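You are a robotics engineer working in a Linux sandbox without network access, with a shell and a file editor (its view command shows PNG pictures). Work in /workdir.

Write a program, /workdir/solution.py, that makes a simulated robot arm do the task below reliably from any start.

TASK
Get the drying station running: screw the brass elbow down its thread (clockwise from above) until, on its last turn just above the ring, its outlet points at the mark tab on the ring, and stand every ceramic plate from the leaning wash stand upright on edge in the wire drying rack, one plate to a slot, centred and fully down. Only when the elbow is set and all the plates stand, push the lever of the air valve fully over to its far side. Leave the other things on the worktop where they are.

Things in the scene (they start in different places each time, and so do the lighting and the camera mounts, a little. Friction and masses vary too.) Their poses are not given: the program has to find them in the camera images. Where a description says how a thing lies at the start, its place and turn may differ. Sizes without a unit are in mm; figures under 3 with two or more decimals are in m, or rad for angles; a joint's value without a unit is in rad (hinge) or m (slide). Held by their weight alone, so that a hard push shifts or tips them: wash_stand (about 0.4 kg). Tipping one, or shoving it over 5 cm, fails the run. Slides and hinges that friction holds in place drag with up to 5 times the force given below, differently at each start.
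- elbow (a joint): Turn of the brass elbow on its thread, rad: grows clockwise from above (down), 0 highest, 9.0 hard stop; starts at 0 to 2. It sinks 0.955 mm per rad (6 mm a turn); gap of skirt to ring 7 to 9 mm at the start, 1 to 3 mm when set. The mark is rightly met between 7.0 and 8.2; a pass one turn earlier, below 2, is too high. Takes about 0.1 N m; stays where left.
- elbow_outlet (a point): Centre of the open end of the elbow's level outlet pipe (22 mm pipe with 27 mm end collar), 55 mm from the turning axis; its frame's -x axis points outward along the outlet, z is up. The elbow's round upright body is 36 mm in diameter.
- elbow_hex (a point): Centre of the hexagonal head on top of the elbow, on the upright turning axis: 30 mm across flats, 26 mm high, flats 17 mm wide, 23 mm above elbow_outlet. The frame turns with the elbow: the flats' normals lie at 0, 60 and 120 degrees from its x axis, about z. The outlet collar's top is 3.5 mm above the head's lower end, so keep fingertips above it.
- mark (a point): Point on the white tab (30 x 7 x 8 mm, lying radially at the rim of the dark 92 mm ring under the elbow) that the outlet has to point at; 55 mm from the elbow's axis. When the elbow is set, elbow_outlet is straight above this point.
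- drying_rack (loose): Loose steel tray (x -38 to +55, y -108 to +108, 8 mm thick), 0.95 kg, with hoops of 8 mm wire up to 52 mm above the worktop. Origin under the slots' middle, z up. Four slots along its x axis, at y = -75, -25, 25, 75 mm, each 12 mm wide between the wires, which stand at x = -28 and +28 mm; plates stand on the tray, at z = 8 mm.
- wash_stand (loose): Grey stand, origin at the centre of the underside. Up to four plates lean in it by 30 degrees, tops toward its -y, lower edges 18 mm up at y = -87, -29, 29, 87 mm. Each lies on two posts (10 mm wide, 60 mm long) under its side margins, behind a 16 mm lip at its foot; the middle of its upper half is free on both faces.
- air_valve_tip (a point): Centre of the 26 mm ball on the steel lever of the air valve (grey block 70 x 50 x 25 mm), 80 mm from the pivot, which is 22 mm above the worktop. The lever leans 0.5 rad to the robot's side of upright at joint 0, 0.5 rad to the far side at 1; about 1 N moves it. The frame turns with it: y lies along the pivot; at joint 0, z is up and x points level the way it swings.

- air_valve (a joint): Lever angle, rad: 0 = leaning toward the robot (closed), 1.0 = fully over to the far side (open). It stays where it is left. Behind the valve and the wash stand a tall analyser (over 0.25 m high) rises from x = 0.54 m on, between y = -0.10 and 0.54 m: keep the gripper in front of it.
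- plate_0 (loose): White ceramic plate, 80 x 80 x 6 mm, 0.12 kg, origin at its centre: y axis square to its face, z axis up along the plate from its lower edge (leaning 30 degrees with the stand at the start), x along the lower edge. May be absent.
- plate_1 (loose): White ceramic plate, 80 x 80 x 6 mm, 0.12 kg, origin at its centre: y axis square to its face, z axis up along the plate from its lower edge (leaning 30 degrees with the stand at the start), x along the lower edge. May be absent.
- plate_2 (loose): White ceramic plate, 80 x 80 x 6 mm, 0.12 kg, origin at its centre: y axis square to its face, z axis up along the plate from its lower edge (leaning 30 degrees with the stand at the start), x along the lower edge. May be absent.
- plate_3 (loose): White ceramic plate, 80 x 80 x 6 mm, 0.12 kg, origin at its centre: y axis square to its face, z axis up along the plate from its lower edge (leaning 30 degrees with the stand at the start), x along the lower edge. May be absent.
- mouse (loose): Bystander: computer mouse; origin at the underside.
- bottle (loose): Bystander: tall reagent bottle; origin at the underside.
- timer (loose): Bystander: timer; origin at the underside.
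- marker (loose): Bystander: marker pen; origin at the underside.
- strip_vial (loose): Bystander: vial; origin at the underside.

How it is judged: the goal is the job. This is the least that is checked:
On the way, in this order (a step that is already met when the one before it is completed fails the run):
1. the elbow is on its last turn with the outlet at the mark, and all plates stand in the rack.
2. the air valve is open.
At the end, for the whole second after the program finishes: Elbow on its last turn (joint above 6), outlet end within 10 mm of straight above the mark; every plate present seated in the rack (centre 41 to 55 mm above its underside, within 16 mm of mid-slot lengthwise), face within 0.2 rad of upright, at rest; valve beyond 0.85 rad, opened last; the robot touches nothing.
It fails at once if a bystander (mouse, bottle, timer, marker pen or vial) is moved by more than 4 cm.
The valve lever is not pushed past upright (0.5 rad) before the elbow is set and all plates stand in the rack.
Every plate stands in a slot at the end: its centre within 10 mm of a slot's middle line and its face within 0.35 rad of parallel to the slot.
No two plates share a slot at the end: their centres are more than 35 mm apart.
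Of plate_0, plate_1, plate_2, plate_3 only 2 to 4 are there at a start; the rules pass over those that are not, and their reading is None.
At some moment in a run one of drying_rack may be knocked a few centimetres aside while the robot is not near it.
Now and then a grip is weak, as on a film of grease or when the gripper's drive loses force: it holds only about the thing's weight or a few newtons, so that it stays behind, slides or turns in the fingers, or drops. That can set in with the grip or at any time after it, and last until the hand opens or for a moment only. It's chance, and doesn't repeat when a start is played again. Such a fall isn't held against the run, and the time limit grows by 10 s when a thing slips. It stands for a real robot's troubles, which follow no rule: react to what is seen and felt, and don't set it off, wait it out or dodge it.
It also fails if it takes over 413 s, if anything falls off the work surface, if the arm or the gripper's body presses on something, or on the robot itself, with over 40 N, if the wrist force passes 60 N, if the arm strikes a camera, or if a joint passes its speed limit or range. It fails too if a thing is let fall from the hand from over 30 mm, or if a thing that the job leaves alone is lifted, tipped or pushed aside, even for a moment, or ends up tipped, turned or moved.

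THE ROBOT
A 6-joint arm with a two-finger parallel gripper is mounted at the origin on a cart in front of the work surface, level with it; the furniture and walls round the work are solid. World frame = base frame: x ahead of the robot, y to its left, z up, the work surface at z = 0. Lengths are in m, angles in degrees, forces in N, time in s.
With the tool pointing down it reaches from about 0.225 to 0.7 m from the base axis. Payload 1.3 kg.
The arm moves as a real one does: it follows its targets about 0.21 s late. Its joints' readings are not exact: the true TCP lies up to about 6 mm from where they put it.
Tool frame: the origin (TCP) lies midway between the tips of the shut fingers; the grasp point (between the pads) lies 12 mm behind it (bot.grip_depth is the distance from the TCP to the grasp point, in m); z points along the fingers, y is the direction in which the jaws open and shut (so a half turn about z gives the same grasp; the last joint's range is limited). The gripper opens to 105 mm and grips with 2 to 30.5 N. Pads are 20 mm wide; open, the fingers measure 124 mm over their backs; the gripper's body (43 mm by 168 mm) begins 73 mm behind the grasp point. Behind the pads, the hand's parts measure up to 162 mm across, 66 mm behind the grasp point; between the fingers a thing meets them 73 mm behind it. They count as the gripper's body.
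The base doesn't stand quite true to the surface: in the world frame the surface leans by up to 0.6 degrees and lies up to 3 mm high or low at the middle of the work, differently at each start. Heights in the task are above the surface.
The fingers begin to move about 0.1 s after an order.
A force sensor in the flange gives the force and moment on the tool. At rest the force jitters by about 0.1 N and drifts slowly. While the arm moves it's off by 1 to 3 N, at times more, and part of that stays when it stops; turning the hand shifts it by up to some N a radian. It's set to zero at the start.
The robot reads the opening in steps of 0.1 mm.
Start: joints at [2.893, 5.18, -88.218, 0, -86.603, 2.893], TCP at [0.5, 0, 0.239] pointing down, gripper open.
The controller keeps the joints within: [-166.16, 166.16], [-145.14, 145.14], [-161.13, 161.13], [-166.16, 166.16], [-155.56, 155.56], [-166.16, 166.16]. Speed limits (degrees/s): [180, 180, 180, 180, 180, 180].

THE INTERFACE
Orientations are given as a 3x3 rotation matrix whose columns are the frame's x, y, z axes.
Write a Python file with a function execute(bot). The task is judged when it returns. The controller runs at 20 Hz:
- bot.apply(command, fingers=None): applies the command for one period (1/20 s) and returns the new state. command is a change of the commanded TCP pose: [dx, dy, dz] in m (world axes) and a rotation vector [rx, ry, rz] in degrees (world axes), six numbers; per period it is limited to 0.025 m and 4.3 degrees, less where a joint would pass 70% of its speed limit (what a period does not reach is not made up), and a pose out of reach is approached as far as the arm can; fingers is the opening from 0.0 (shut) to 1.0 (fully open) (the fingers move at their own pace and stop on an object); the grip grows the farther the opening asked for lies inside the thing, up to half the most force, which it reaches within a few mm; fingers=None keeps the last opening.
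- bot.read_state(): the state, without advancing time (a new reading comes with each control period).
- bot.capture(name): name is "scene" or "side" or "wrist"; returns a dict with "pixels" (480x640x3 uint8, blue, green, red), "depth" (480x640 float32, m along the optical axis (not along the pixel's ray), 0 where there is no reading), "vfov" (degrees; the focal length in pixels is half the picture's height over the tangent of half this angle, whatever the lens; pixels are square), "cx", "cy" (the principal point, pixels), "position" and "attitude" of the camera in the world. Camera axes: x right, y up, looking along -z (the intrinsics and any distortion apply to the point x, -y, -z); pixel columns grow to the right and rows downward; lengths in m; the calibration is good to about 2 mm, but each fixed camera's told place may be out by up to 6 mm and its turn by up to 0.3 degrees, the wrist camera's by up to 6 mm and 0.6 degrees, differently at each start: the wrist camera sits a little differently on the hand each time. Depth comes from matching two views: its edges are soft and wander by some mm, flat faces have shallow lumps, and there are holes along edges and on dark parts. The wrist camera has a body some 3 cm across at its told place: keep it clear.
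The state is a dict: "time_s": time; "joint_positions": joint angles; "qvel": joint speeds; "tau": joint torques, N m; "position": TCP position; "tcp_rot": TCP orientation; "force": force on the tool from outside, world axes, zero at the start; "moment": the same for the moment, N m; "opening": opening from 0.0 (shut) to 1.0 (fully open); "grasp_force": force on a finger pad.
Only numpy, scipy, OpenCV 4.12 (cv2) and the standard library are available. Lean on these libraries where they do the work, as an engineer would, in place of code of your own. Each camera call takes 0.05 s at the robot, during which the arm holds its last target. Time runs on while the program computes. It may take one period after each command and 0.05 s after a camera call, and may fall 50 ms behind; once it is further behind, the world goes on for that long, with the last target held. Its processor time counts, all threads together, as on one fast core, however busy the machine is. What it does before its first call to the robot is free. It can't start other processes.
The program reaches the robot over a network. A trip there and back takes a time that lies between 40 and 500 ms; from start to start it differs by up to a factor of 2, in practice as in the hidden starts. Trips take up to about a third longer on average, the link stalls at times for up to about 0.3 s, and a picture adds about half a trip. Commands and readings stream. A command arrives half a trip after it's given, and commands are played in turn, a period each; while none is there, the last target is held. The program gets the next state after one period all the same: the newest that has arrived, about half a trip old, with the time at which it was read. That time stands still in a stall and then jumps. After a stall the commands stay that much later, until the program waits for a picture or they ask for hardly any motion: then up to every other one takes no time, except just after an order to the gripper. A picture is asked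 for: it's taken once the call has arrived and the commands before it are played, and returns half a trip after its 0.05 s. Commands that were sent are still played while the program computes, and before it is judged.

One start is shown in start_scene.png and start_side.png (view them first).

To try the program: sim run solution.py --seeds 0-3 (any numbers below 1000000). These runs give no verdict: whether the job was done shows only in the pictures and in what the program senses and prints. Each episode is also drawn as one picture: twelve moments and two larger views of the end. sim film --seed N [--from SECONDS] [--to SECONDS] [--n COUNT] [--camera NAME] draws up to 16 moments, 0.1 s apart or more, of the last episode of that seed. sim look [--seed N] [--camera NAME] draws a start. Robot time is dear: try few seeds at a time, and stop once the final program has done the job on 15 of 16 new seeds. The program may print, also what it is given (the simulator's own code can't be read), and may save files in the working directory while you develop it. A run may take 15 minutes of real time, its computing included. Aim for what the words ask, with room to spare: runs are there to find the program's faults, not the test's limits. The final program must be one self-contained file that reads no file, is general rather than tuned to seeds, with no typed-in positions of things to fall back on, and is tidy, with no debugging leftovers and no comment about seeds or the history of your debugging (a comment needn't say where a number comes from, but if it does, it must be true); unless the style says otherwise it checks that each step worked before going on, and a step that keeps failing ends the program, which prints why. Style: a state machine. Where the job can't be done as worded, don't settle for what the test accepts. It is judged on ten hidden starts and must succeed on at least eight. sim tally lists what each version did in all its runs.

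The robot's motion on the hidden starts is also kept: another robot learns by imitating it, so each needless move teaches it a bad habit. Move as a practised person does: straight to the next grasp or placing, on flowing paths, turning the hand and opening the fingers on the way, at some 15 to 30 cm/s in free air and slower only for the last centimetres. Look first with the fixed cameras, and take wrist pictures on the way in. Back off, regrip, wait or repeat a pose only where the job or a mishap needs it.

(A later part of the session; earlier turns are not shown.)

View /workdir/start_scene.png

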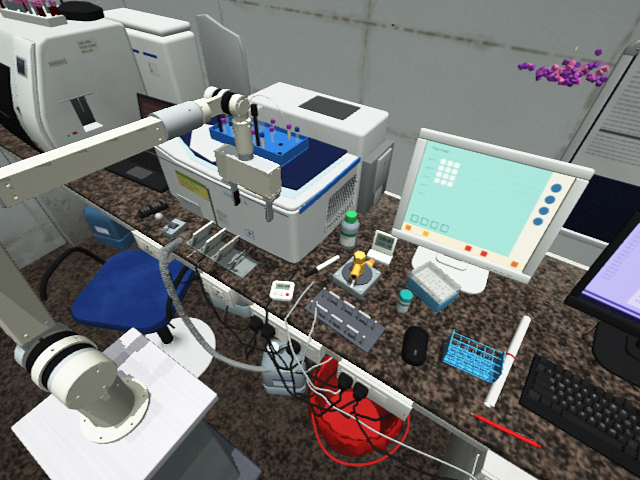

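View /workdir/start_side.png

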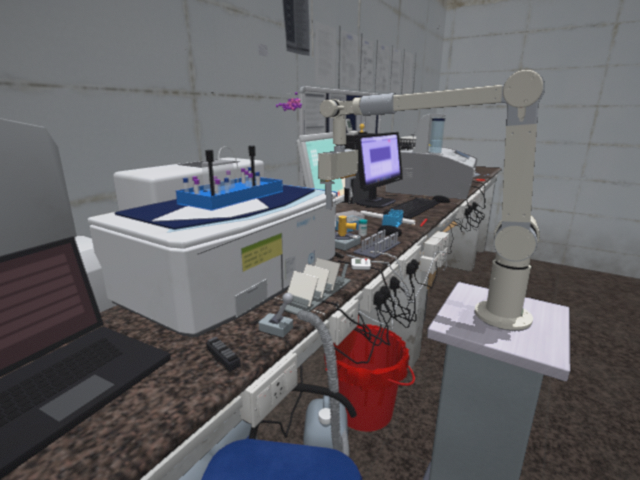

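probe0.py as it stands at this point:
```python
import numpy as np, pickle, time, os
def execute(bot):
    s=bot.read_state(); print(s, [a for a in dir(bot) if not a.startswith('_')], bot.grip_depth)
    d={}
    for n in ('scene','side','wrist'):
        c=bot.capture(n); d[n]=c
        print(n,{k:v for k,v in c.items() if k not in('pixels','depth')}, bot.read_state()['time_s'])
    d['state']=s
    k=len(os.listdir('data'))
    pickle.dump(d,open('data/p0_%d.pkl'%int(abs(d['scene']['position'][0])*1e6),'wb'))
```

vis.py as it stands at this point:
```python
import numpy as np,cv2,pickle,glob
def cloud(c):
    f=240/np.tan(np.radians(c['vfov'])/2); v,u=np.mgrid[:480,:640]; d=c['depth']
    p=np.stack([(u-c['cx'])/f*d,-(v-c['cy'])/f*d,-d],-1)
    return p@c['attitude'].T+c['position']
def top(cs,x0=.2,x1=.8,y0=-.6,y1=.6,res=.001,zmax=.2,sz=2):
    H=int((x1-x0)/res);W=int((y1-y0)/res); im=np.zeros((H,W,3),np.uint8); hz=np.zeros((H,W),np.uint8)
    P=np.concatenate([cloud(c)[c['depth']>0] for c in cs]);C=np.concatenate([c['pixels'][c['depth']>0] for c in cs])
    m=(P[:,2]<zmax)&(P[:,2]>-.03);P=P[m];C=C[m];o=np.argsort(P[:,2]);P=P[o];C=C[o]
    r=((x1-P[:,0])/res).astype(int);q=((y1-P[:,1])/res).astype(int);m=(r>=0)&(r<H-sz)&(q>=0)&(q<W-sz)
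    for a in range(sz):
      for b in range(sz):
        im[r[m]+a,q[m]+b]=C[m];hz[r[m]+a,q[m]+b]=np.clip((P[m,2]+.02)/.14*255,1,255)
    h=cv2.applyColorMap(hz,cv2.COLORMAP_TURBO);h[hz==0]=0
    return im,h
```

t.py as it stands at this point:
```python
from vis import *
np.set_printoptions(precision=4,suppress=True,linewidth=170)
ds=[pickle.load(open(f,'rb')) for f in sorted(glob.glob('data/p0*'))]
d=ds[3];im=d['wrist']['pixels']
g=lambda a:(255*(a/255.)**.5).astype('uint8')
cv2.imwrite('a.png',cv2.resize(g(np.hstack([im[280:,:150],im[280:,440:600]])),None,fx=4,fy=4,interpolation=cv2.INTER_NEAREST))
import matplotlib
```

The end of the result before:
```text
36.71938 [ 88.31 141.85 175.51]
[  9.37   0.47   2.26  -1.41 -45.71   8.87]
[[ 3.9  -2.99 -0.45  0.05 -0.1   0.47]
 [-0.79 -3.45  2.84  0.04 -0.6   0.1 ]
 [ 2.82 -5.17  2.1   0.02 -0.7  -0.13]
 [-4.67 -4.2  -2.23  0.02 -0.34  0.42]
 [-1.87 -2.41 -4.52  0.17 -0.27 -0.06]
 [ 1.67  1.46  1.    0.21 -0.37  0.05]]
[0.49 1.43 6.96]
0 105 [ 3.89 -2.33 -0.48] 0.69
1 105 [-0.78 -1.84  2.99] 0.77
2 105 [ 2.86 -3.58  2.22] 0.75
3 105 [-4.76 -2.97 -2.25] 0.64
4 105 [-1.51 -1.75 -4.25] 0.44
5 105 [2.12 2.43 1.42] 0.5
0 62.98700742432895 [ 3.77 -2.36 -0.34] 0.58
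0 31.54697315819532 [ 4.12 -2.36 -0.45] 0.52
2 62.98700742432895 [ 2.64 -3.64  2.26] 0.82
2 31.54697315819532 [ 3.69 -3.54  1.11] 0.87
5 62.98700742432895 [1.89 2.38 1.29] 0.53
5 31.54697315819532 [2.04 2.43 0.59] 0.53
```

```bash
cd /workdir; sed -i 's/^    s=bot.read_state();.*/    s=bot.read_state()/; /print(n,/d' probe0.py; sim run probe0.py --seeds 6-15 | grep -c ran; cat > t.py <<'E'
from vis import *
fs=sorted(glob.glob('data/p0*'));ds=[pickle.load(open(f,'rb')) for f in fs]
rows=[]
for d in ds:
    a=top([d['scene']],.36,.76,-.5,.5,.002,.15,2);b=top([d['side']],.36,.76,-.5,.5,.002,.15,2)
    rows.append(np.hstack([a[0],a[1],b[1][:,:300]]))
cv2.imwrite('a.png',np.vstack(rows[:8]));cv2.imwrite('b.png',np.vstack(rows[8:]))
E
python3 t.py
```

View /workdir/a.png

View /workdir/w0.png

```text
10
```

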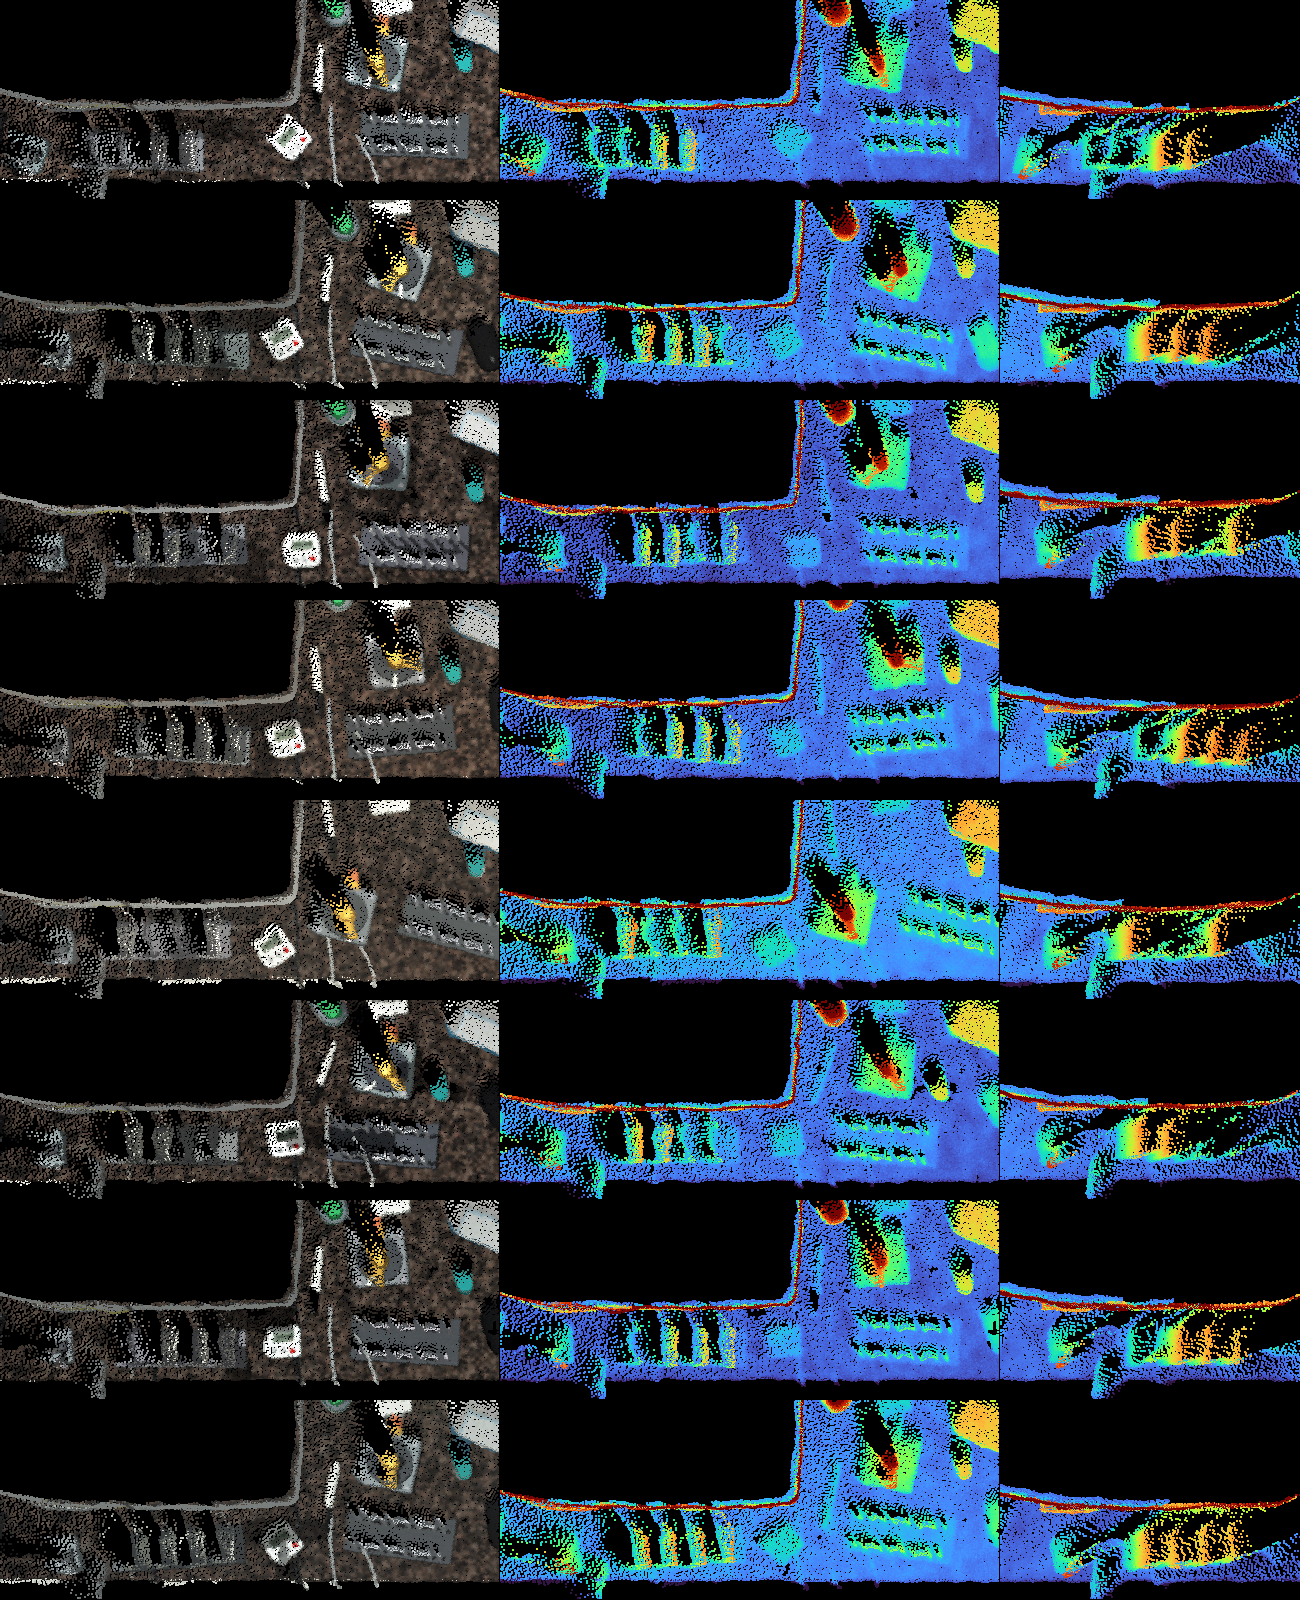

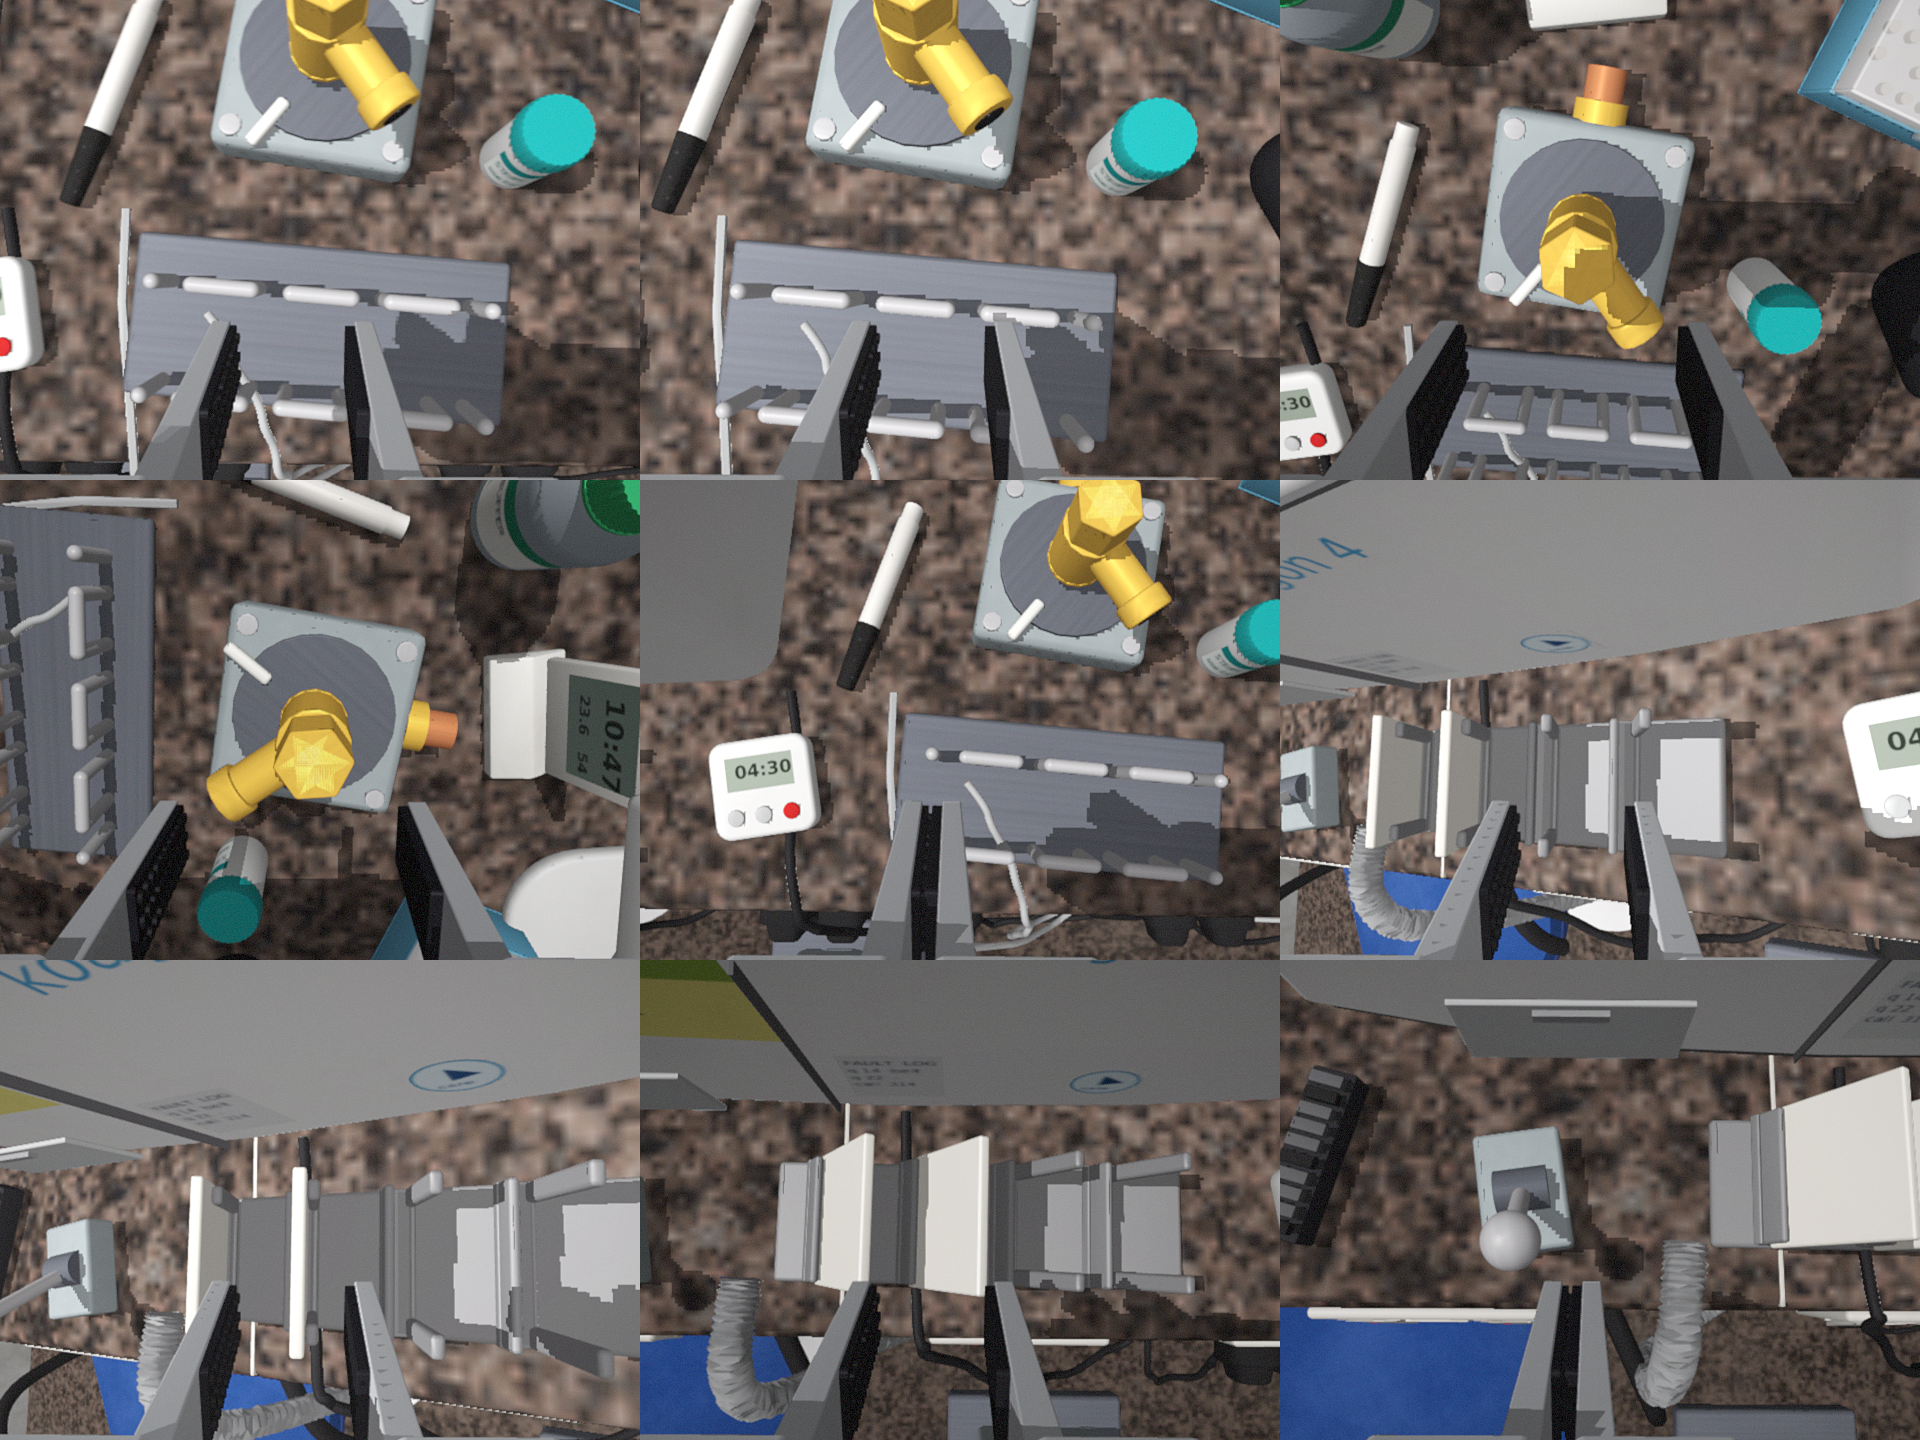

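View /workdir/b.png

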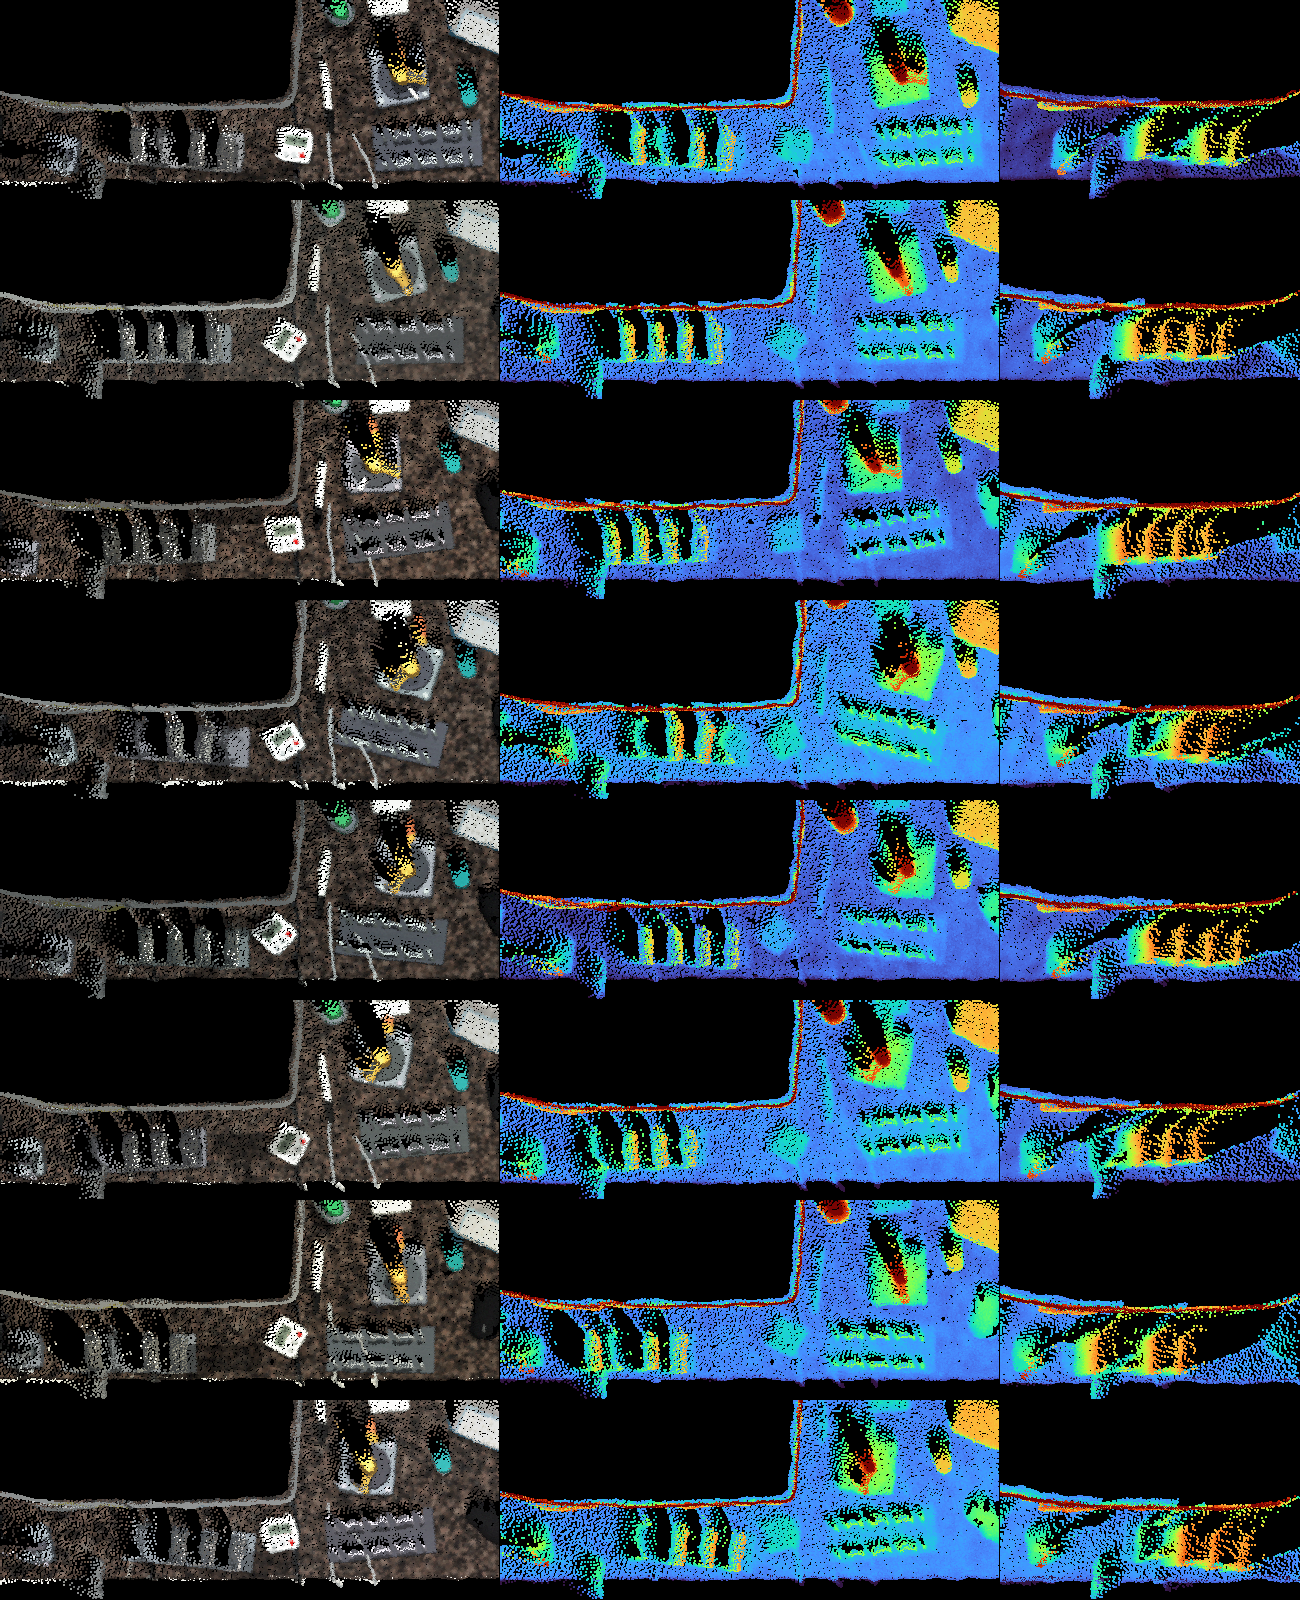

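```bash
mkdir -p /workdir/src; cd /workdir; cat > src/a_head.py <<'E'
"""Drying station: rack the plates, screw the elbow to its mark, open the air valve.

The fixed cameras give rough places; a wrist picture on the way in gives the exact
one. `Job` is the state machine, `Arm` streams blended paths, and the `find_*`
functions measure things in a `View`. Lengths are in m and angles in degrees.
"""
import itertools
from collections import Counter, namedtuple

import cv2
import numpy as np
from scipy import ndimage
from scipy.optimize import least_squares
from scipy.spatial import ConvexHull
from scipy.spatial.transform import Rotation

cv2.setNumThreads(1)

# The robot.
PERIOD = 0.05
START = (0.5, 0.0, 0.239)
FULL_OPENING = 0.105
PAD_HALF_WIDTH = 0.009
PAD_DEPTH = (0.0005, 0.0023)       # the pad's black block, outward from the jaw's gap
PAD_LENGTH = (-0.0457, -0.0014)    # the same along the tool's z

# The things.
ANALYSER_FRONT = 0.54
ANALYSER_SPAN = (-0.10, 0.54)
PLATE_SIZE = 0.080
PLATE_THICKNESS = 0.006
STAND_LEAN = 30.0
SLOTS = (-0.075, -0.025, 0.025, 0.075)
TRAY_TOP = 0.008
WIRE_RADIUS = 0.004
WIRE_TOP = 0.052
WIRE_X = 0.028
HEX_FLATS = 0.030
HEX_TOP_TO_OUTLET = 0.036
THREAD_LEAD = 0.006 / 360
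LEAST_TURN, MOST_TURN = np.degrees([7.0 - 2.0, 8.2])
BALL_RADIUS = 0.013
LEVER_LENGTH = 0.080
LEVER_SWING = np.degrees(0.5)
VALVE_BLOCK = (0.070, 0.050, 0.025)
PIVOT_HEIGHT = 0.022

UP = np.array([0.0, 0.0, 1.0])


def turned(yaw, roll=0.0, lean=0.0):
    """Frame turned about z, tipped toward its -y by `roll`, then toward its -x by `lean`."""
    return Rotation.from_euler("ZXY", [yaw, roll, -lean], degrees=True).as_matrix()


def hand_rotation(angles):
    """Tool frame for (yaw, roll, lean); all zero points straight down."""
    return turned(*angles) * [1, -1, -1]


def heading(yaw):
    return turned(yaw)[:, 0]


def bearing(vectors):
    return np.degrees(np.arctan2(vectors[..., 1], vectors[..., 0]))


def wrap(angle, period=360.0):
    return (angle + period / 2) % period - period / 2


def level_distance(points, centre):
    return np.hypot(points[..., 0] - centre[0], points[..., 1] - centre[1])


def between(values, low, high):
    return (values > low) & (values < high)


def middle(values, trim=1.0):
    return np.percentile(values, [trim, 100 - trim], axis=0).mean(axis=0)


def thinned(points, most):
    return points[::len(points) // most + 1]


E
cat > src/b_see.py <<'E'
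# ---------------------------------------------------------------------- seeing

Plate = namedtuple("Plate", "top yaw roll")            # top: middle of the upper edge
Rack = namedtuple("Rack", "origin yaw")
Elbow = namedtuple("Elbow", "top outlet mark")         # top of the hex; two bearings
Valve = namedtuple("Valve", "pivot yaw angle")         # angle from upright, + is open


def focal_length(picture):
    return picture["depth"].shape[0] / 2 / np.tan(np.radians(picture["vfov"]) / 2)


class View:
    """One picture as world points, with their colours and heights above the worktop."""

    def __init__(self, picture, shift=(0.0, 0.0, 0.0), stride=1):
        self.origin = picture["position"] + picture["attitude"] @ shift
        self.attitude = picture["attitude"]
        depth = picture["depth"][::stride, ::stride]
        rows, columns = np.nonzero(between(depth, 0.05, 1.7))
        reach = depth[rows, columns]
        scale = reach / focal_length(picture)
        local = np.column_stack([(columns * stride - picture["cx"]) * scale,
                                 (picture["cy"] - rows * stride) * scale, -reach])
        points = local @ self.attitude.T + self.origin
        keep = between(points[:, 2], -0.03, 0.32) & between(points[:, 0], 0.25, 0.85)
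        self.points = points[keep]
        self.colours = picture["pixels"][rows[keep] * stride, columns[keep] * stride].astype("f4")
        self.plane = self._fit_worktop()
        self.height = self.points[:, 2] - self.floor(self.points)

    def _fit_worktop(self):
        low = (abs(self.points[:, 2]) < 0.02) & (abs(self.points[:, 1]) < 0.6)
        points = thinned(self.points[low & self.brown()], 3000)
        if len(points) < 50:
            return np.zeros(3)
        terms = np.column_stack([points[:, :2], np.ones(len(points))])
        plane = np.array([0.0, 0.0, np.median(points[:, 2])])
        for band in (0.008, 0.005, 0.003, 0.002):
            near = abs(terms @ plane - points[:, 2]) < band
            plane = np.linalg.lstsq(terms[near], points[near, 2], rcond=None)[0]
        return plane

    def floor(self, points):
        """The worktop's z under the points."""
        return points[..., 0] * self.plane[0] + points[..., 1] * self.plane[1] + self.plane[2]

    def brown(self):
        return self.colours[:, 2] > 1.17 * self.colours[:, 0]

    def brass(self):
        blue, green, red = self.colours.T
        return (red > 1.7 * blue) & (green > 1.4 * blue) & (red > 60)

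    def band(self, low, high):
        return between(self.height, low, high)

    def before_analyser(self):
        return ((self.points[:, 0] < ANALYSER_FRONT - 0.012)
                & between(self.points[:, 1], *ANALYSER_SPAN))


def clusters(points, cell, least):
    """Groups of points that touch in a top-down grid, largest first."""
    if len(points) < least:
        return []
    index = ((points[:, :2] - points[:, :2].min(axis=0)) / cell).astype(int)
    grid = np.zeros(index.max(axis=0) + 1, bool)
    grid[index[:, 0], index[:, 1]] = True
    labels = ndimage.label(grid, np.ones((3, 3)))[0][index[:, 0], index[:, 1]]
    sizes = np.bincount(labels)
    return [points[labels == k] for k in np.argsort(-sizes) if sizes[k] >= least]


def match_from_above(layers, template, size, centre, span, yaws, cell):
    """Best (xy, yaw, score) of a model, laid over top-down maps of several point sets.

    `template(x, y)` gives, per point set, its reward at each place of the model's frame.
    """
    half = int(size / cell)
    reach = half + int(span / cell)
    maps = np.zeros((2 * reach + 1, 2 * reach + 1, len(layers)), "f4")
    for k, points in enumerate(layers):
        index = np.rint((points[:, :2] - centre[:2]) / cell).astype(int) + reach
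        index = index[((index >= 0) & (index <= 2 * reach)).all(axis=1)]
        maps[index[:, 0], index[:, 1], k] = 1
    grid = np.moveaxis(np.mgrid[-half:half + 1, -half:half + 1], 0, -1) * cell
    best = (None, None, -np.inf)
    for yaw in yaws:
        local = grid @ turned(yaw)[:2, :2]
        rewards = np.dstack(template(local[..., 0], local[..., 1])).astype("f4")
        _, score, _, (column, row) = cv2.minMaxLoc(cv2.matchTemplate(maps, rewards, cv2.TM_CCORR))
        if score > best[2]:
            best = (centre[:2] + (np.array([row, column]) + half - reach) * cell, yaw, score)
    return best[0], best[1], best[2] * cell ** 2


def find_mount_shift(picture, state):
    """How far the wrist camera sits from its told place (camera axes), from the pads' outlines."""
    grey = cv2.GaussianBlur(picture["pixels"].astype("f4").mean(axis=2), (0, 0), 1.2)
    focal = focal_length(picture)
    gap = state["opening"] * FULL_OPENING
    pads = []
    for side in (-1, 1):
        corners = itertools.product((-PAD_HALF_WIDTH, PAD_HALF_WIDTH),
                                    side * (gap / 2 + np.array(PAD_DEPTH)), PAD_LENGTH)
        world = np.array(list(corners)) @ state["tcp_rot"].T + state["position"]
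        pads.append((world - picture["position"]) @ picture["attitude"])

    def project(points):
        return [picture["cx"], picture["cy"]] + focal * points[:, :2] * [-1, 1] / points[:, 2:]

    close = cv2.dilate(between(picture["depth"], 0, 0.18).astype("u1"), np.ones((15, 15)))
    outlines = []
    for pad in pads:
        zone = cv2.fillConvexPoly(np.zeros_like(close), cv2.convexHull(project(pad).astype("i4")), 1)
        zone = (cv2.dilate(zone, np.ones((81, 81))) & close) > 0
        if not zone.any():
            return None
        dark = (zone & (grey < np.percentile(grey[zone], 10) + 16)).astype("u1")
        dark = cv2.morphologyEx(dark, cv2.MORPH_OPEN, np.ones((7, 7)))
        found = cv2.findContours(dark, cv2.RETR_EXTERNAL, cv2.CHAIN_APPROX_NONE)[0]
        if not found:
            return None
        outline = max(found, key=cv2.contourArea)[::3, 0]
        outlines.append(outline[outline[:, 1] < grey.shape[0] - 14])

    def misfit(shift):
        edges = [ConvexHull(project(pad - shift)).equations for pad in pads]
        return np.concatenate([(o @ e[:, :2].T + e[:, 2]).max(axis=1) for o, e in zip(outlines, edges)])

    fit = least_squares(misfit, np.zeros(3), loss="soft_l1", x_scale=0.001)
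    return fit.x if np.median(abs(fit.fun)) < 2 and np.linalg.norm(fit.x) < 0.01 else None


def find_stand_and_ball(views):
    """Rough tops of the plate nearest the rack's side and of the valve's ball."""
    points = np.vstack([v.points[v.band(0.072, 0.115) & v.before_analyser()] for v in views])
    groups = sorted(clusters(points, 0.006, 12), key=lambda g: np.median(g[:, 1]))
    wide = [np.ptp(np.percentile(g[:, 0], [5, 95])) > 0.04 for g in groups]
    plates = [g for g, w in zip(groups, wide) if w]
    if not plates:
        return None
    balls = [g for g, w in zip(groups, wide)
             if not w and np.median(g[:, 1]) > np.median(plates[-1][:, 1]) + 0.04]
    if not balls:
        return None
    first = plates[0][plates[0][:, 1] < np.percentile(plates[0][:, 1], 5) + 0.03]
    top = np.array([middle(np.vstack(plates)[:, 0], 3), np.median(first[:, 1]),
                    np.percentile(first[:, 2], 90)])
    return top, np.median(max(balls, key=len), axis=0)


def find_leaning_plates(view):
    """The plates in the wash stand, ordered by y, from their upper edges."""
    plates = []
    for edge in clusters(view.points[view.band(0.079, 0.098) & view.before_analyser()], 0.002, 100):
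        along = np.linalg.eigh(np.cov(edge[:, :2].T))[1][:, 1]
        yaw = wrap(bearing(along), 180)
        frame = turned(yaw, STAND_LEAN)
        local = edge @ frame
        if abs(yaw) > 40 or not between(np.ptp(local[:, 0]), 0.04, 0.095):
            continue
        top = [middle(local[:, 0], 0.5), middle(local[:, 1], 4), np.percentile(local[:, 2], 80)]
        plates.append((Plate(frame @ top, yaw, STAND_LEAN), np.ptp(local[:, 0])))
    return sorted(plates, key=lambda found: found[0].top[1])


def rack_template(x, y):
    """Rewards for wire, tray and worktop points."""
    tray = between(x, -0.038, 0.055) & (abs(y) < 0.108)
    around = between(x, -0.055, 0.072) & (abs(y) < 0.135) & ~tray
    rows = (abs(abs(x) - WIRE_X) < 0.007) & (abs(y) < 0.091)
    gaps = abs(abs(abs(y) - 0.05) - 0.025) < 0.005
    return 4.0 * (rows & ~gaps) - 1.0 * (tray & ~rows), 1.0 * tray - around, 0.5 * around - tray


def wire_distance(local):
    """Distance from the surface of the rack's wires, for points in the rack's frame."""
    x, y = abs(local[:, 0]) - WIRE_X, abs(local[:, 1])
    z = local[:, 2] - (WIRE_TOP - WIRE_RADIUS)
    to_upright = abs(y[:, None] - [0.015, 0.035, 0.065, 0.085]).min(axis=1)
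    to_bar = np.maximum(np.minimum(y, abs(y - 0.05)) - 0.015, 0)
    return np.sqrt(x ** 2 + np.minimum(to_upright ** 2 + np.maximum(z, 0) ** 2,
                                       to_bar ** 2 + z ** 2)) - WIRE_RADIUS


def locate_rack(view, centre, span, yaws, cell):
    grey = ~view.brown() & ~view.before_analyser() | ~view.brown() & (view.points[:, 1] < -0.05)
    layers = [view.points[grey & view.band(0.026, 0.058)], view.points[grey & view.band(0.002, 0.016)],
              view.points[view.brown() & view.band(-0.01, 0.006)]]
    xy, yaw, score = match_from_above(layers, rack_template, 0.15, centre, span, yaws, cell)
    return Rack(np.append(xy, view.floor(xy)), yaw) if score > 0.006 else None


def find_rack(view, expected):
    """The rack's exact pose, even if it was knocked away from the expected one."""
    rough = locate_rack(view, expected.origin, 0.075, expected.yaw + np.arange(-20, 21, 4), 0.003)
    if rough is None:
        return None
    points = view.points[view.band(0.018, 0.058) & ~view.brown()]
    points = points[level_distance(points, rough.origin) < 0.11]
    pose = np.append(rough.origin, rough.yaw)

    def misfit(pose, points):
        return wire_distance((points - pose[:3]) @ turned(pose[3]))

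    for reach in (0.007, 0.003):
        wires = thinned(points[abs(misfit(pose, points)) < reach], 1200)
        if len(wires) < 200:
            return None
        pose = least_squares(misfit, pose, args=(wires,), loss="cauchy", f_scale=reach / 4,
                             x_scale=[0.001, 0.001, 0.001, 1], xtol=1e-4, ftol=1e-4).x
    return Rack(np.append(pose[:2], view.floor(pose)), pose[3])


def locate_elbow(view):
    """Rough top of the elbow's head."""
    groups = clusters(view.points[view.brass() & view.band(0.06, 0.135)
                                  & (level_distance(view.points, (0, 0)) < 0.78)
                                  & (view.points[:, 1] < ANALYSER_SPAN[0])], 0.006, 40)
    if not groups:
        return None
    level = np.percentile(groups[0][:, 2], 97)
    return np.append(np.median(groups[0][groups[0][:, 2] > level - 0.008, :2], axis=0), level)


def find_elbow(view, expected):
    """Top of the head, and the bearings of the outlet and of the mark (None if hidden)."""
    near = level_distance(view.points, expected) < 0.09
    points, height, brass = view.points[near], view.height[near], view.brass()[near]
    head = (level_distance(points, expected) < 0.04) & (abs(points[:, 2] - expected[2]) < 0.02)
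    if (head & brass).sum() < 100:
        return None
    level = np.percentile(points[head & brass, 2], 80)
    face = clusters(points[head & (abs(points[:, 2] - level) < 0.0025)], 0.002, 100)
    if not face:
        return None
    area = cv2.moments(cv2.convexHull((face[0][:, :2] * 1000).astype("f4")))
    if not 600 < area["m00"] < 1150:
        return None
    top = np.array([area["m10"] / area["m00"] / 1000, area["m01"] / area["m00"] / 1000,
                    np.median(face[0][:, 2])])

    local = points - (top - UP * HEX_TOP_TO_OUTLET)
    radius = level_distance(local, (0, 0))
    pipe = thinned(local[brass & between(radius, 0.024, 0.052) & between(local[:, 2], -0.004, 0.018)], 800)
    if len(pipe) < 60:
        return None

    def misfit(guess):
        x, y, z = (pipe @ turned(guess[0])).T
        return np.hypot(y, z - guess[1]) - np.where(x > 0.043, 0.0135, 0.011)

    outlet = least_squares(misfit, [bearing(np.median(pipe, axis=0)), 0.0], loss="soft_l1",
                           f_scale=0.001, x_scale=[1, 0.001], xtol=1e-4, ftol=1e-4).x[0]

    low = ~brass & between(height, 0.02, 0.06)
    ring = low & between(radius, 0.024, 0.044)
    if ring.sum() < 50:
        return Elbow(top, outlet, None)
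    rise = height - np.median(height[ring])
    aside = abs((local @ turned(outlet))[:, 1]) > 0.0
    tab = low & aside & between(radius, 0.034, 0.064) & between(rise, 0.0035, 0.009) & ~view.brown()[near]
    groups = clusters(local[tab], 0.0015, 15)
    mark = bearing(middle(groups[0], 5)) if groups else None
    return Elbow(top, outlet, mark)


def find_valve(view, expected_ball):
    near = level_distance(view.points, expected_ball) < 0.04
    groups = clusters(view.points[near & view.band(0.085, 0.118)], 0.002, 80)
    if not groups:
        return None
    cap = thinned(groups[0], 500)
    ball = least_squares(lambda c: np.linalg.norm(cap - c, axis=1) - BALL_RADIUS,
                         np.median(cap, axis=0) - 0.008 * UP, loss="soft_l1", f_scale=0.001).x
    length, width, height = VALVE_BLOCK

    def template(x, y):
        block = (abs(x) < length / 2) & (abs(y) < width / 2)
        rim = (abs(x) < length / 2 + 0.006) & (abs(y) < width / 2 + 0.006) & ~block
        return 1.0 * block - rim, -1.0 * block

    layers = [view.points[view.band(height - 0.004, height + 0.004) & ~view.brown()],
              view.points[view.band(-0.01, 0.008)]]
    xy, yaw, _ = match_from_above(layers, template, 0.052, ball, 0.05, np.arange(-36, 37, 6), 0.002)
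    xy, yaw, score = match_from_above(layers, template, 0.052, xy, 0.005, yaw + np.arange(-5, 6), 0.001)
    pivot = np.append(xy, view.floor(xy) + PIVOT_HEIGHT)
    ahead, aside, above = (ball - pivot) @ turned(yaw)
    if abs(aside) > 0.008 or abs(np.hypot(ahead, above) - LEVER_LENGTH) > 0.008:
        return None
    pivot += turned(yaw)[:, 1] * aside / 2
    return Valve(pivot, yaw, np.degrees(np.arctan2(ahead, above)))


E
cat src/a_head.py src/b_see.py > see.py; cat > t.py <<'E'
from see import *
import pickle,glob,time
np.set_printoptions(precision=4,suppress=True,linewidth=200,legacy='1.25')
def T(f,*a,**k):
    t=time.process_time();r=f(*a,**k);print('   ',f.__name__,'%dms'%((time.process_time()-t)*1e3),r if f is not View else '');return r
for f in sorted(glob.glob('data/p0*')):
    d=pickle.load(open(f,'rb'));a,b=View(d['scene']),View(d['side'])
    print(f,find_mount_shift(d['wrist'],d['state']),find_stand_and_ball([a,b]),locate_elbow(a),locate_rack(a,np.array([.5,-.3]),.25,np.arange(-30,31,5),.004))
for f in sorted(glob.glob('data/p1*')):
    print(f);log,p=pickle.load(open(f,'rb'));sh=T(find_mount_shift,p['start'],p['start']['state'])
    a=T(View,p['scene']);e=locate_elbow(a);r=T(locate_rack,a,np.array([.5,-.3]),.25,np.arange(-30,31,5),.004);top,ball=find_stand_and_ball([a,View(p['side'])])
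    T(View,p['rack'],sh,2)
    for k in ('rack_mv','rack','shut'): T(find_rack,View(p[k],sh,2),r)
    for k in ('shut','elbow','elbow90'): T(find_elbow,View(p[k],sh),e)
    for k in ('stand1','stand2','stand3'):
        for q in find_leaning_plates(View(p[k],sh)): print('      ',k,q)
    T(find_valve,View(p['valve'],sh,2),ball)
E
OPENBLAS_NUM_THREADS=1 python3 t.py; (for s in $(seq 100 135); do sim look --seed $s --camera scene; done) > look.log 2>&1 &
```

```text
data/p0_15421.pkl [ 0.0035 -0.0005 -0.0031] (array([0.4586, 0.1212, 0.0776]), array([0.4149, 0.451 , 0.0947])) [ 0.634  -0.2582  0.113 ] Rack(origin=array([ 0.492 , -0.328 , -0.0042]), yaw=-5)
data/p0_17814.pkl [-0.      0.0003 -0.0018] (array([0.4745, 0.0876, 0.0849]), array([0.428 , 0.3856, 0.097 ])) [ 0.6211 -0.3016  0.1154] Rack(origin=array([ 0.472 , -0.308 , -0.0006]), yaw=-10)
data/p0_19580.pkl [-0.0032  0.0037  0.0031] (array([0.484 , 0.0309, 0.077 ]), array([0.4314, 0.4007, 0.0902])) [ 0.6327 -0.2629  0.1113] Rack(origin=array([ 0.468 , -0.328 , -0.0038]), yaw=-5)
data/p0_23331.pkl [ 0.0006  0.0012 -0.0012] (array([0.4715, 0.0184, 0.0832]), array([0.4323, 0.3817, 0.095 ])) [ 0.6395 -0.2929  0.1181] Rack(origin=array([ 0.496 , -0.3   ,  0.0003]), yaw=5)
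data/p0_27571.pkl [0.0021 0.0024 0.0033] (array([0.4829, 0.0694, 0.0854]), array([0.436 , 0.3844, 0.1026])) [ 0.5308 -0.1925  0.1263] Rack(origin=array([ 0.508 , -0.408 ,  0.0056]), yaw=-15)
data/p0_29338.pkl [-0.0023  0.0036  0.0015] (array([0.4805, 0.1664, 0.08  ]), array([0.4327, 0.3959, 0.0964])) [ 0.6153 -0.2695  0.1155] Rack(origin=array([ 0.472 , -0.264 , -0.0025]), yaw=-5)
data/p0_32421.pkl [-0.0018  0.0001 -0.003 ] (array([0.4676, 0.0286, 0.0777]), array([0.4325, 0.3793, 0.0881])) [ 0.6358 -0.2596  0.1127] Rack(origin=array([ 0.476 , -0.308 , -0.0038]), yaw=-5)
data/p0_35532.pkl [-0.0036  0.0034 -0.0013] (array([0.4659, 0.0369, 0.0809]), array([0.4172, 0.3649, 0.094 ])) [ 0.6332 -0.2814  0.1215] Rack(origin=array([ 0.488 , -0.3   ,  0.0035]), yaw=-10)
data/p0_37225.pkl [-0.004   0.0003 -0.002 ] (array([0.4717, 0.0359, 0.0772]), array([0.4194, 0.3764, 0.0846])) [ 0.6057 -0.3026  0.1229] Rack(origin=array([ 0.464 , -0.356 ,  0.0034]), yaw=5)
data/p0_37384.pkl [-0.003   0.0025 -0.0009] (array([0.4794, 0.0577, 0.0786]), array([0.4427, 0.4093, 0.0924])) [ 0.6172 -0.2925  0.1215] Rack(origin=array([ 0.476 , -0.316 ,  0.0015]), yaw=0)
data/p0_42442.pkl [-0.003  -0.0052  0.001 ] (array([0.474 , 0.0885, 0.0781]), array([0.4143, 0.4558, 0.098 ])) [ 0.6265 -0.2497  0.116 ] Rack(origin=array([ 0.492 , -0.296 , -0.0032]), yaw=10)
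data/p0_44428.pkl [-0.0046  0.0006 -0.0029] (array([0.4791, 0.0821, 0.0853]), array([0.4374, 0.3768, 0.0996])) [ 0.6209 -0.3228  0.1226] Rack(origin=array([ 0.492 , -0.28  ,  0.0072]), yaw=-15)
data/p0_46425.pkl [-0.0011 -0.0012 -0.0046] (array([0.4674, 0.0263, 0.0781]), array([0.4156, 0.3873, 0.0897])) [ 0.6184 -0.3144  0.116 ] Rack(origin=array([ 0.484 , -0.28  , -0.0032]), yaw=-5)
data/p0_51553.pkl [-0.0017 -0.0025  0.0038] (array([0.4671, 0.109 , 0.0811]), array([0.4118, 0.4374, 0.0927])) [ 0.6426 -0.2661  0.1191] Rack(origin=array([ 0.492 , -0.328 ,  0.0047]), yaw=5)
data/p0_58106.pkl [ 0.0024  0.0024 -0.0008] (array([0.4515, 0.1356, 0.0844]), array([0.4183, 0.4476, 0.0974])) [ 0.6043 -0.2998  0.1201] Rack(origin=array([ 0.46  , -0.26  ,  0.0028]), yaw=0)
data/p0_58923.pkl [-0.0035  0.0011 -0.0045] (array([0.4621, 0.0152, 0.0835]), array([0.4339, 0.4184, 0.1005])) [ 0.6273 -0.2388  0.1203] Rack(origin=array([ 0.488 , -0.26  ,  0.0058]), yaw=5)
data/p1_29338.pkl
    find_mount_shift 27ms [-0.0023  0.0036  0.0015]
    View 31ms 
    locate_rack 76ms Rack(origin=array([ 0.472 , -0.264 , -0.0025]), yaw=-5)
    View 11ms 
    find_rack 64ms Rack(origin=array([ 0.471 , -0.2766,  0.0002]), yaw=-5.102317094756078)
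    find_rack 61ms Rack(origin=array([ 0.4709, -0.2766, -0.    ]), yaw=-4.9943194983353845)
    find_rack 61ms Rack(origin=array([ 0.4708, -0.2784,  0.0011]), yaw=-5.297044397026766)
    find_elbow 13ms Elbow(top=array([ 0.6242, -0.2813,  0.1188]), outlet=-142.60501168771728, mark=-139.76973212668506)
    find_elbow 16ms Elbow(top=array([ 0.6267, -0.2819,  0.1187]), outlet=-146.31500052449104, mark=139.1973701928196)
    find_elbow 17ms Elbow(top=array([ 0.6267, -0.2807,  0.1187]), outlet=-144.28049314253832, mark=139.63897705447627)
       stand1 (Plate(top=array([0.4742, 0.1473, 0.0864]), yaw=-0.7948380913417736, roll=30.0), 0.0816153793333102)
       stand1 (Plate(top=array([0.4752, 0.2059, 0.0862]), yaw=-0.8854161185140583, roll=30.0), 0.07906108968147868)
       stand2 (Plate(top=array([0.4746, 0.1478, 0.0885]), yaw=-0.790826660745779, roll=30.0), 0.08091568905374674)
       stand2 (Plate(top=array([0.4812, 0.2055, 0.088 ]), yaw=-0.13465858069582737, roll=30.0), 0.077449934226264)
       stand3 (Plate(top=array([0.4771, 0.1484, 0.0914]), yaw=-1.6527022629742874, roll=30.0), 0.08336547464779276)
       stand3 (Plate(top=array([0.4803, 0.2064, 0.0913]), yaw=-1.2942927695954722, roll=30.0), 0.07917544156740824)
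    find_valve 38ms Valve(pivot=array([0.4726, 0.391 , 0.0285]), yaw=9, angle=-26.926981423168513)
data/p1_35532.pkl
    find_mount_shift 17ms [-0.0036  0.0034 -0.0013]
    View 21ms 
    locate_rack 56ms Rack(origin=array([ 0.488 , -0.3   ,  0.0035]), yaw=-10)
    View 8ms 
    find_rack 46ms Rack(origin=array([ 0.484 , -0.3018,  0.0038]), yaw=-7.421257482255871)
    find_rack 45ms Rack(origin=array([ 0.4839, -0.3016,  0.0038]), yaw=-7.5145686265208615)
    find_rack 45ms Rack(origin=array([ 0.4845, -0.3021,  0.0041]), yaw=-7.345916024476087)
    find_elbow 8ms None
    find_elbow 21ms Elbow(top=array([ 0.6381, -0.2821,  0.1217]), outlet=-178.61060886655744, mark=151.72647334074352)
    find_elbow 17ms Elbow(top=array([ 0.6374, -0.2818,  0.1216]), outlet=183.35509575218148, mark=-58.57166145044495)
       stand1 (Plate(top=array([0.49  , 0.0268, 0.0912]), yaw=4.436777371778135, roll=30.0), 0.04716134235337682)
       stand1 (Plate(top=array([0.4693, 0.0831, 0.091 ]), yaw=4.236172045526672, roll=30.0), 0.07939202587324934)
       stand1 (Plate(top=array([0.4645, 0.1406, 0.0908]), yaw=4.7514585296657685, roll=30.0), 0.07945330090370617)
       stand1 (Plate(top=array([0.4603, 0.1996, 0.0914]), yaw=4.094986835587065, roll=30.0), 0.0771351502576828)
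       stand2 (Plate(top=array([0.4783, 0.0295, 0.0917]), yaw=0.1795157003526242, roll=30.0), 0.0769014237048748)
       stand2 (Plate(top=array([0.4707, 0.0839, 0.0921]), yaw=4.251187767743971, roll=30.0), 0.08124366361425928)
       stand2 (Plate(top=array([0.4666, 0.1413, 0.0921]), yaw=4.102765025627775, roll=30.0), 0.08103919052668462)
       stand2 (Plate(top=array([0.4768, 0.1996, 0.0921]), yaw=7.386833118709603, roll=30.0), 0.05116387207682899)
       stand3 (Plate(top=array([0.4769, 0.0277, 0.0928]), yaw=4.557177079544886, roll=30.0), 0.07940200585396523)
       stand3 (Plate(top=array([0.4726, 0.0847, 0.0933]), yaw=3.7533743997438194, roll=30.0), 0.08020976878628944)
       stand3 (Plate(top=array([0.4709, 0.1431, 0.0939]), yaw=2.6222929445235934, roll=30.0), 0.07951535732658044)
       stand3 (Plate(top=array([0.4666, 0.2005, 0.0946]), yaw=3.363339940892047, roll=30.0), 0.07924710130521462)
    find_valve 44ms Valve(pivot=array([0.4568, 0.3684, 0.0312]), yaw=10, angle=-27.03994473421036)
data/p1_58106.pkl
    find_mount_shift 24ms [ 0.0024  0.0024 -0.0008]
    View 30ms 
    locate_rack 59ms Rack(origin=array([ 0.46  , -0.26  ,  0.0028]), yaw=0)
    View 8ms 
    find_rack 47ms Rack(origin=array([ 0.4517, -0.2643,  0.0045]), yaw=-0.7922190045360077)
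    find_rack 47ms Rack(origin=array([ 0.4514, -0.2643,  0.0043]), yaw=-0.5757343004006101)
    find_rack 45ms Rack(origin=array([ 0.4519, -0.2653,  0.0052]), yaw=-0.7063006792245456)
    find_elbow 14ms Elbow(top=array([ 0.6045, -0.3004,  0.1204]), outlet=-165.9449642761586, mark=-130.39539943078972)
    find_elbow 16ms Elbow(top=array([ 0.606 , -0.3013,  0.1209]), outlet=-167.12530549438716, mark=175.32860394001273)
    find_elbow 18ms Elbow(top=array([ 0.6061, -0.3006,  0.121 ]), outlet=-165.09252369748623, mark=175.58992049753206)
       stand1 (Plate(top=array([0.4539, 0.1803, 0.0875]), yaw=-0.4742514421305941, roll=30.0), 0.07678783721835941)
       stand1 (Plate(top=array([0.4569, 0.2947, 0.0833]), yaw=-1.0389207572329724, roll=30.0), 0.07502734124327726)
       stand2 (Plate(top=array([0.4546, 0.1799, 0.0891]), yaw=1.0294136523068005, roll=30.0), 0.08044089795422277)
       stand2 (Plate(top=array([0.4551, 0.2968, 0.0877]), yaw=0.14729114124088483, roll=30.0), 0.0800387122962336)
       stand3 (Plate(top=array([0.4571, 0.1244, 0.092 ]), yaw=-0.012183506244582532, roll=30.0), 0.07878964580858822)
       stand3 (Plate(top=array([0.4568, 0.1819, 0.0919]), yaw=-0.30220552561763725, roll=30.0), 0.07888394407520682)
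       stand3 (Plate(top=array([0.4569, 0.297 , 0.0914]), yaw=0.4615551140633727, roll=30.0), 0.07757597152599577)
    find_valve 38ms Valve(pivot=array([0.4616, 0.445 , 0.0276]), yaw=1, angle=-28.460512536552226)
```

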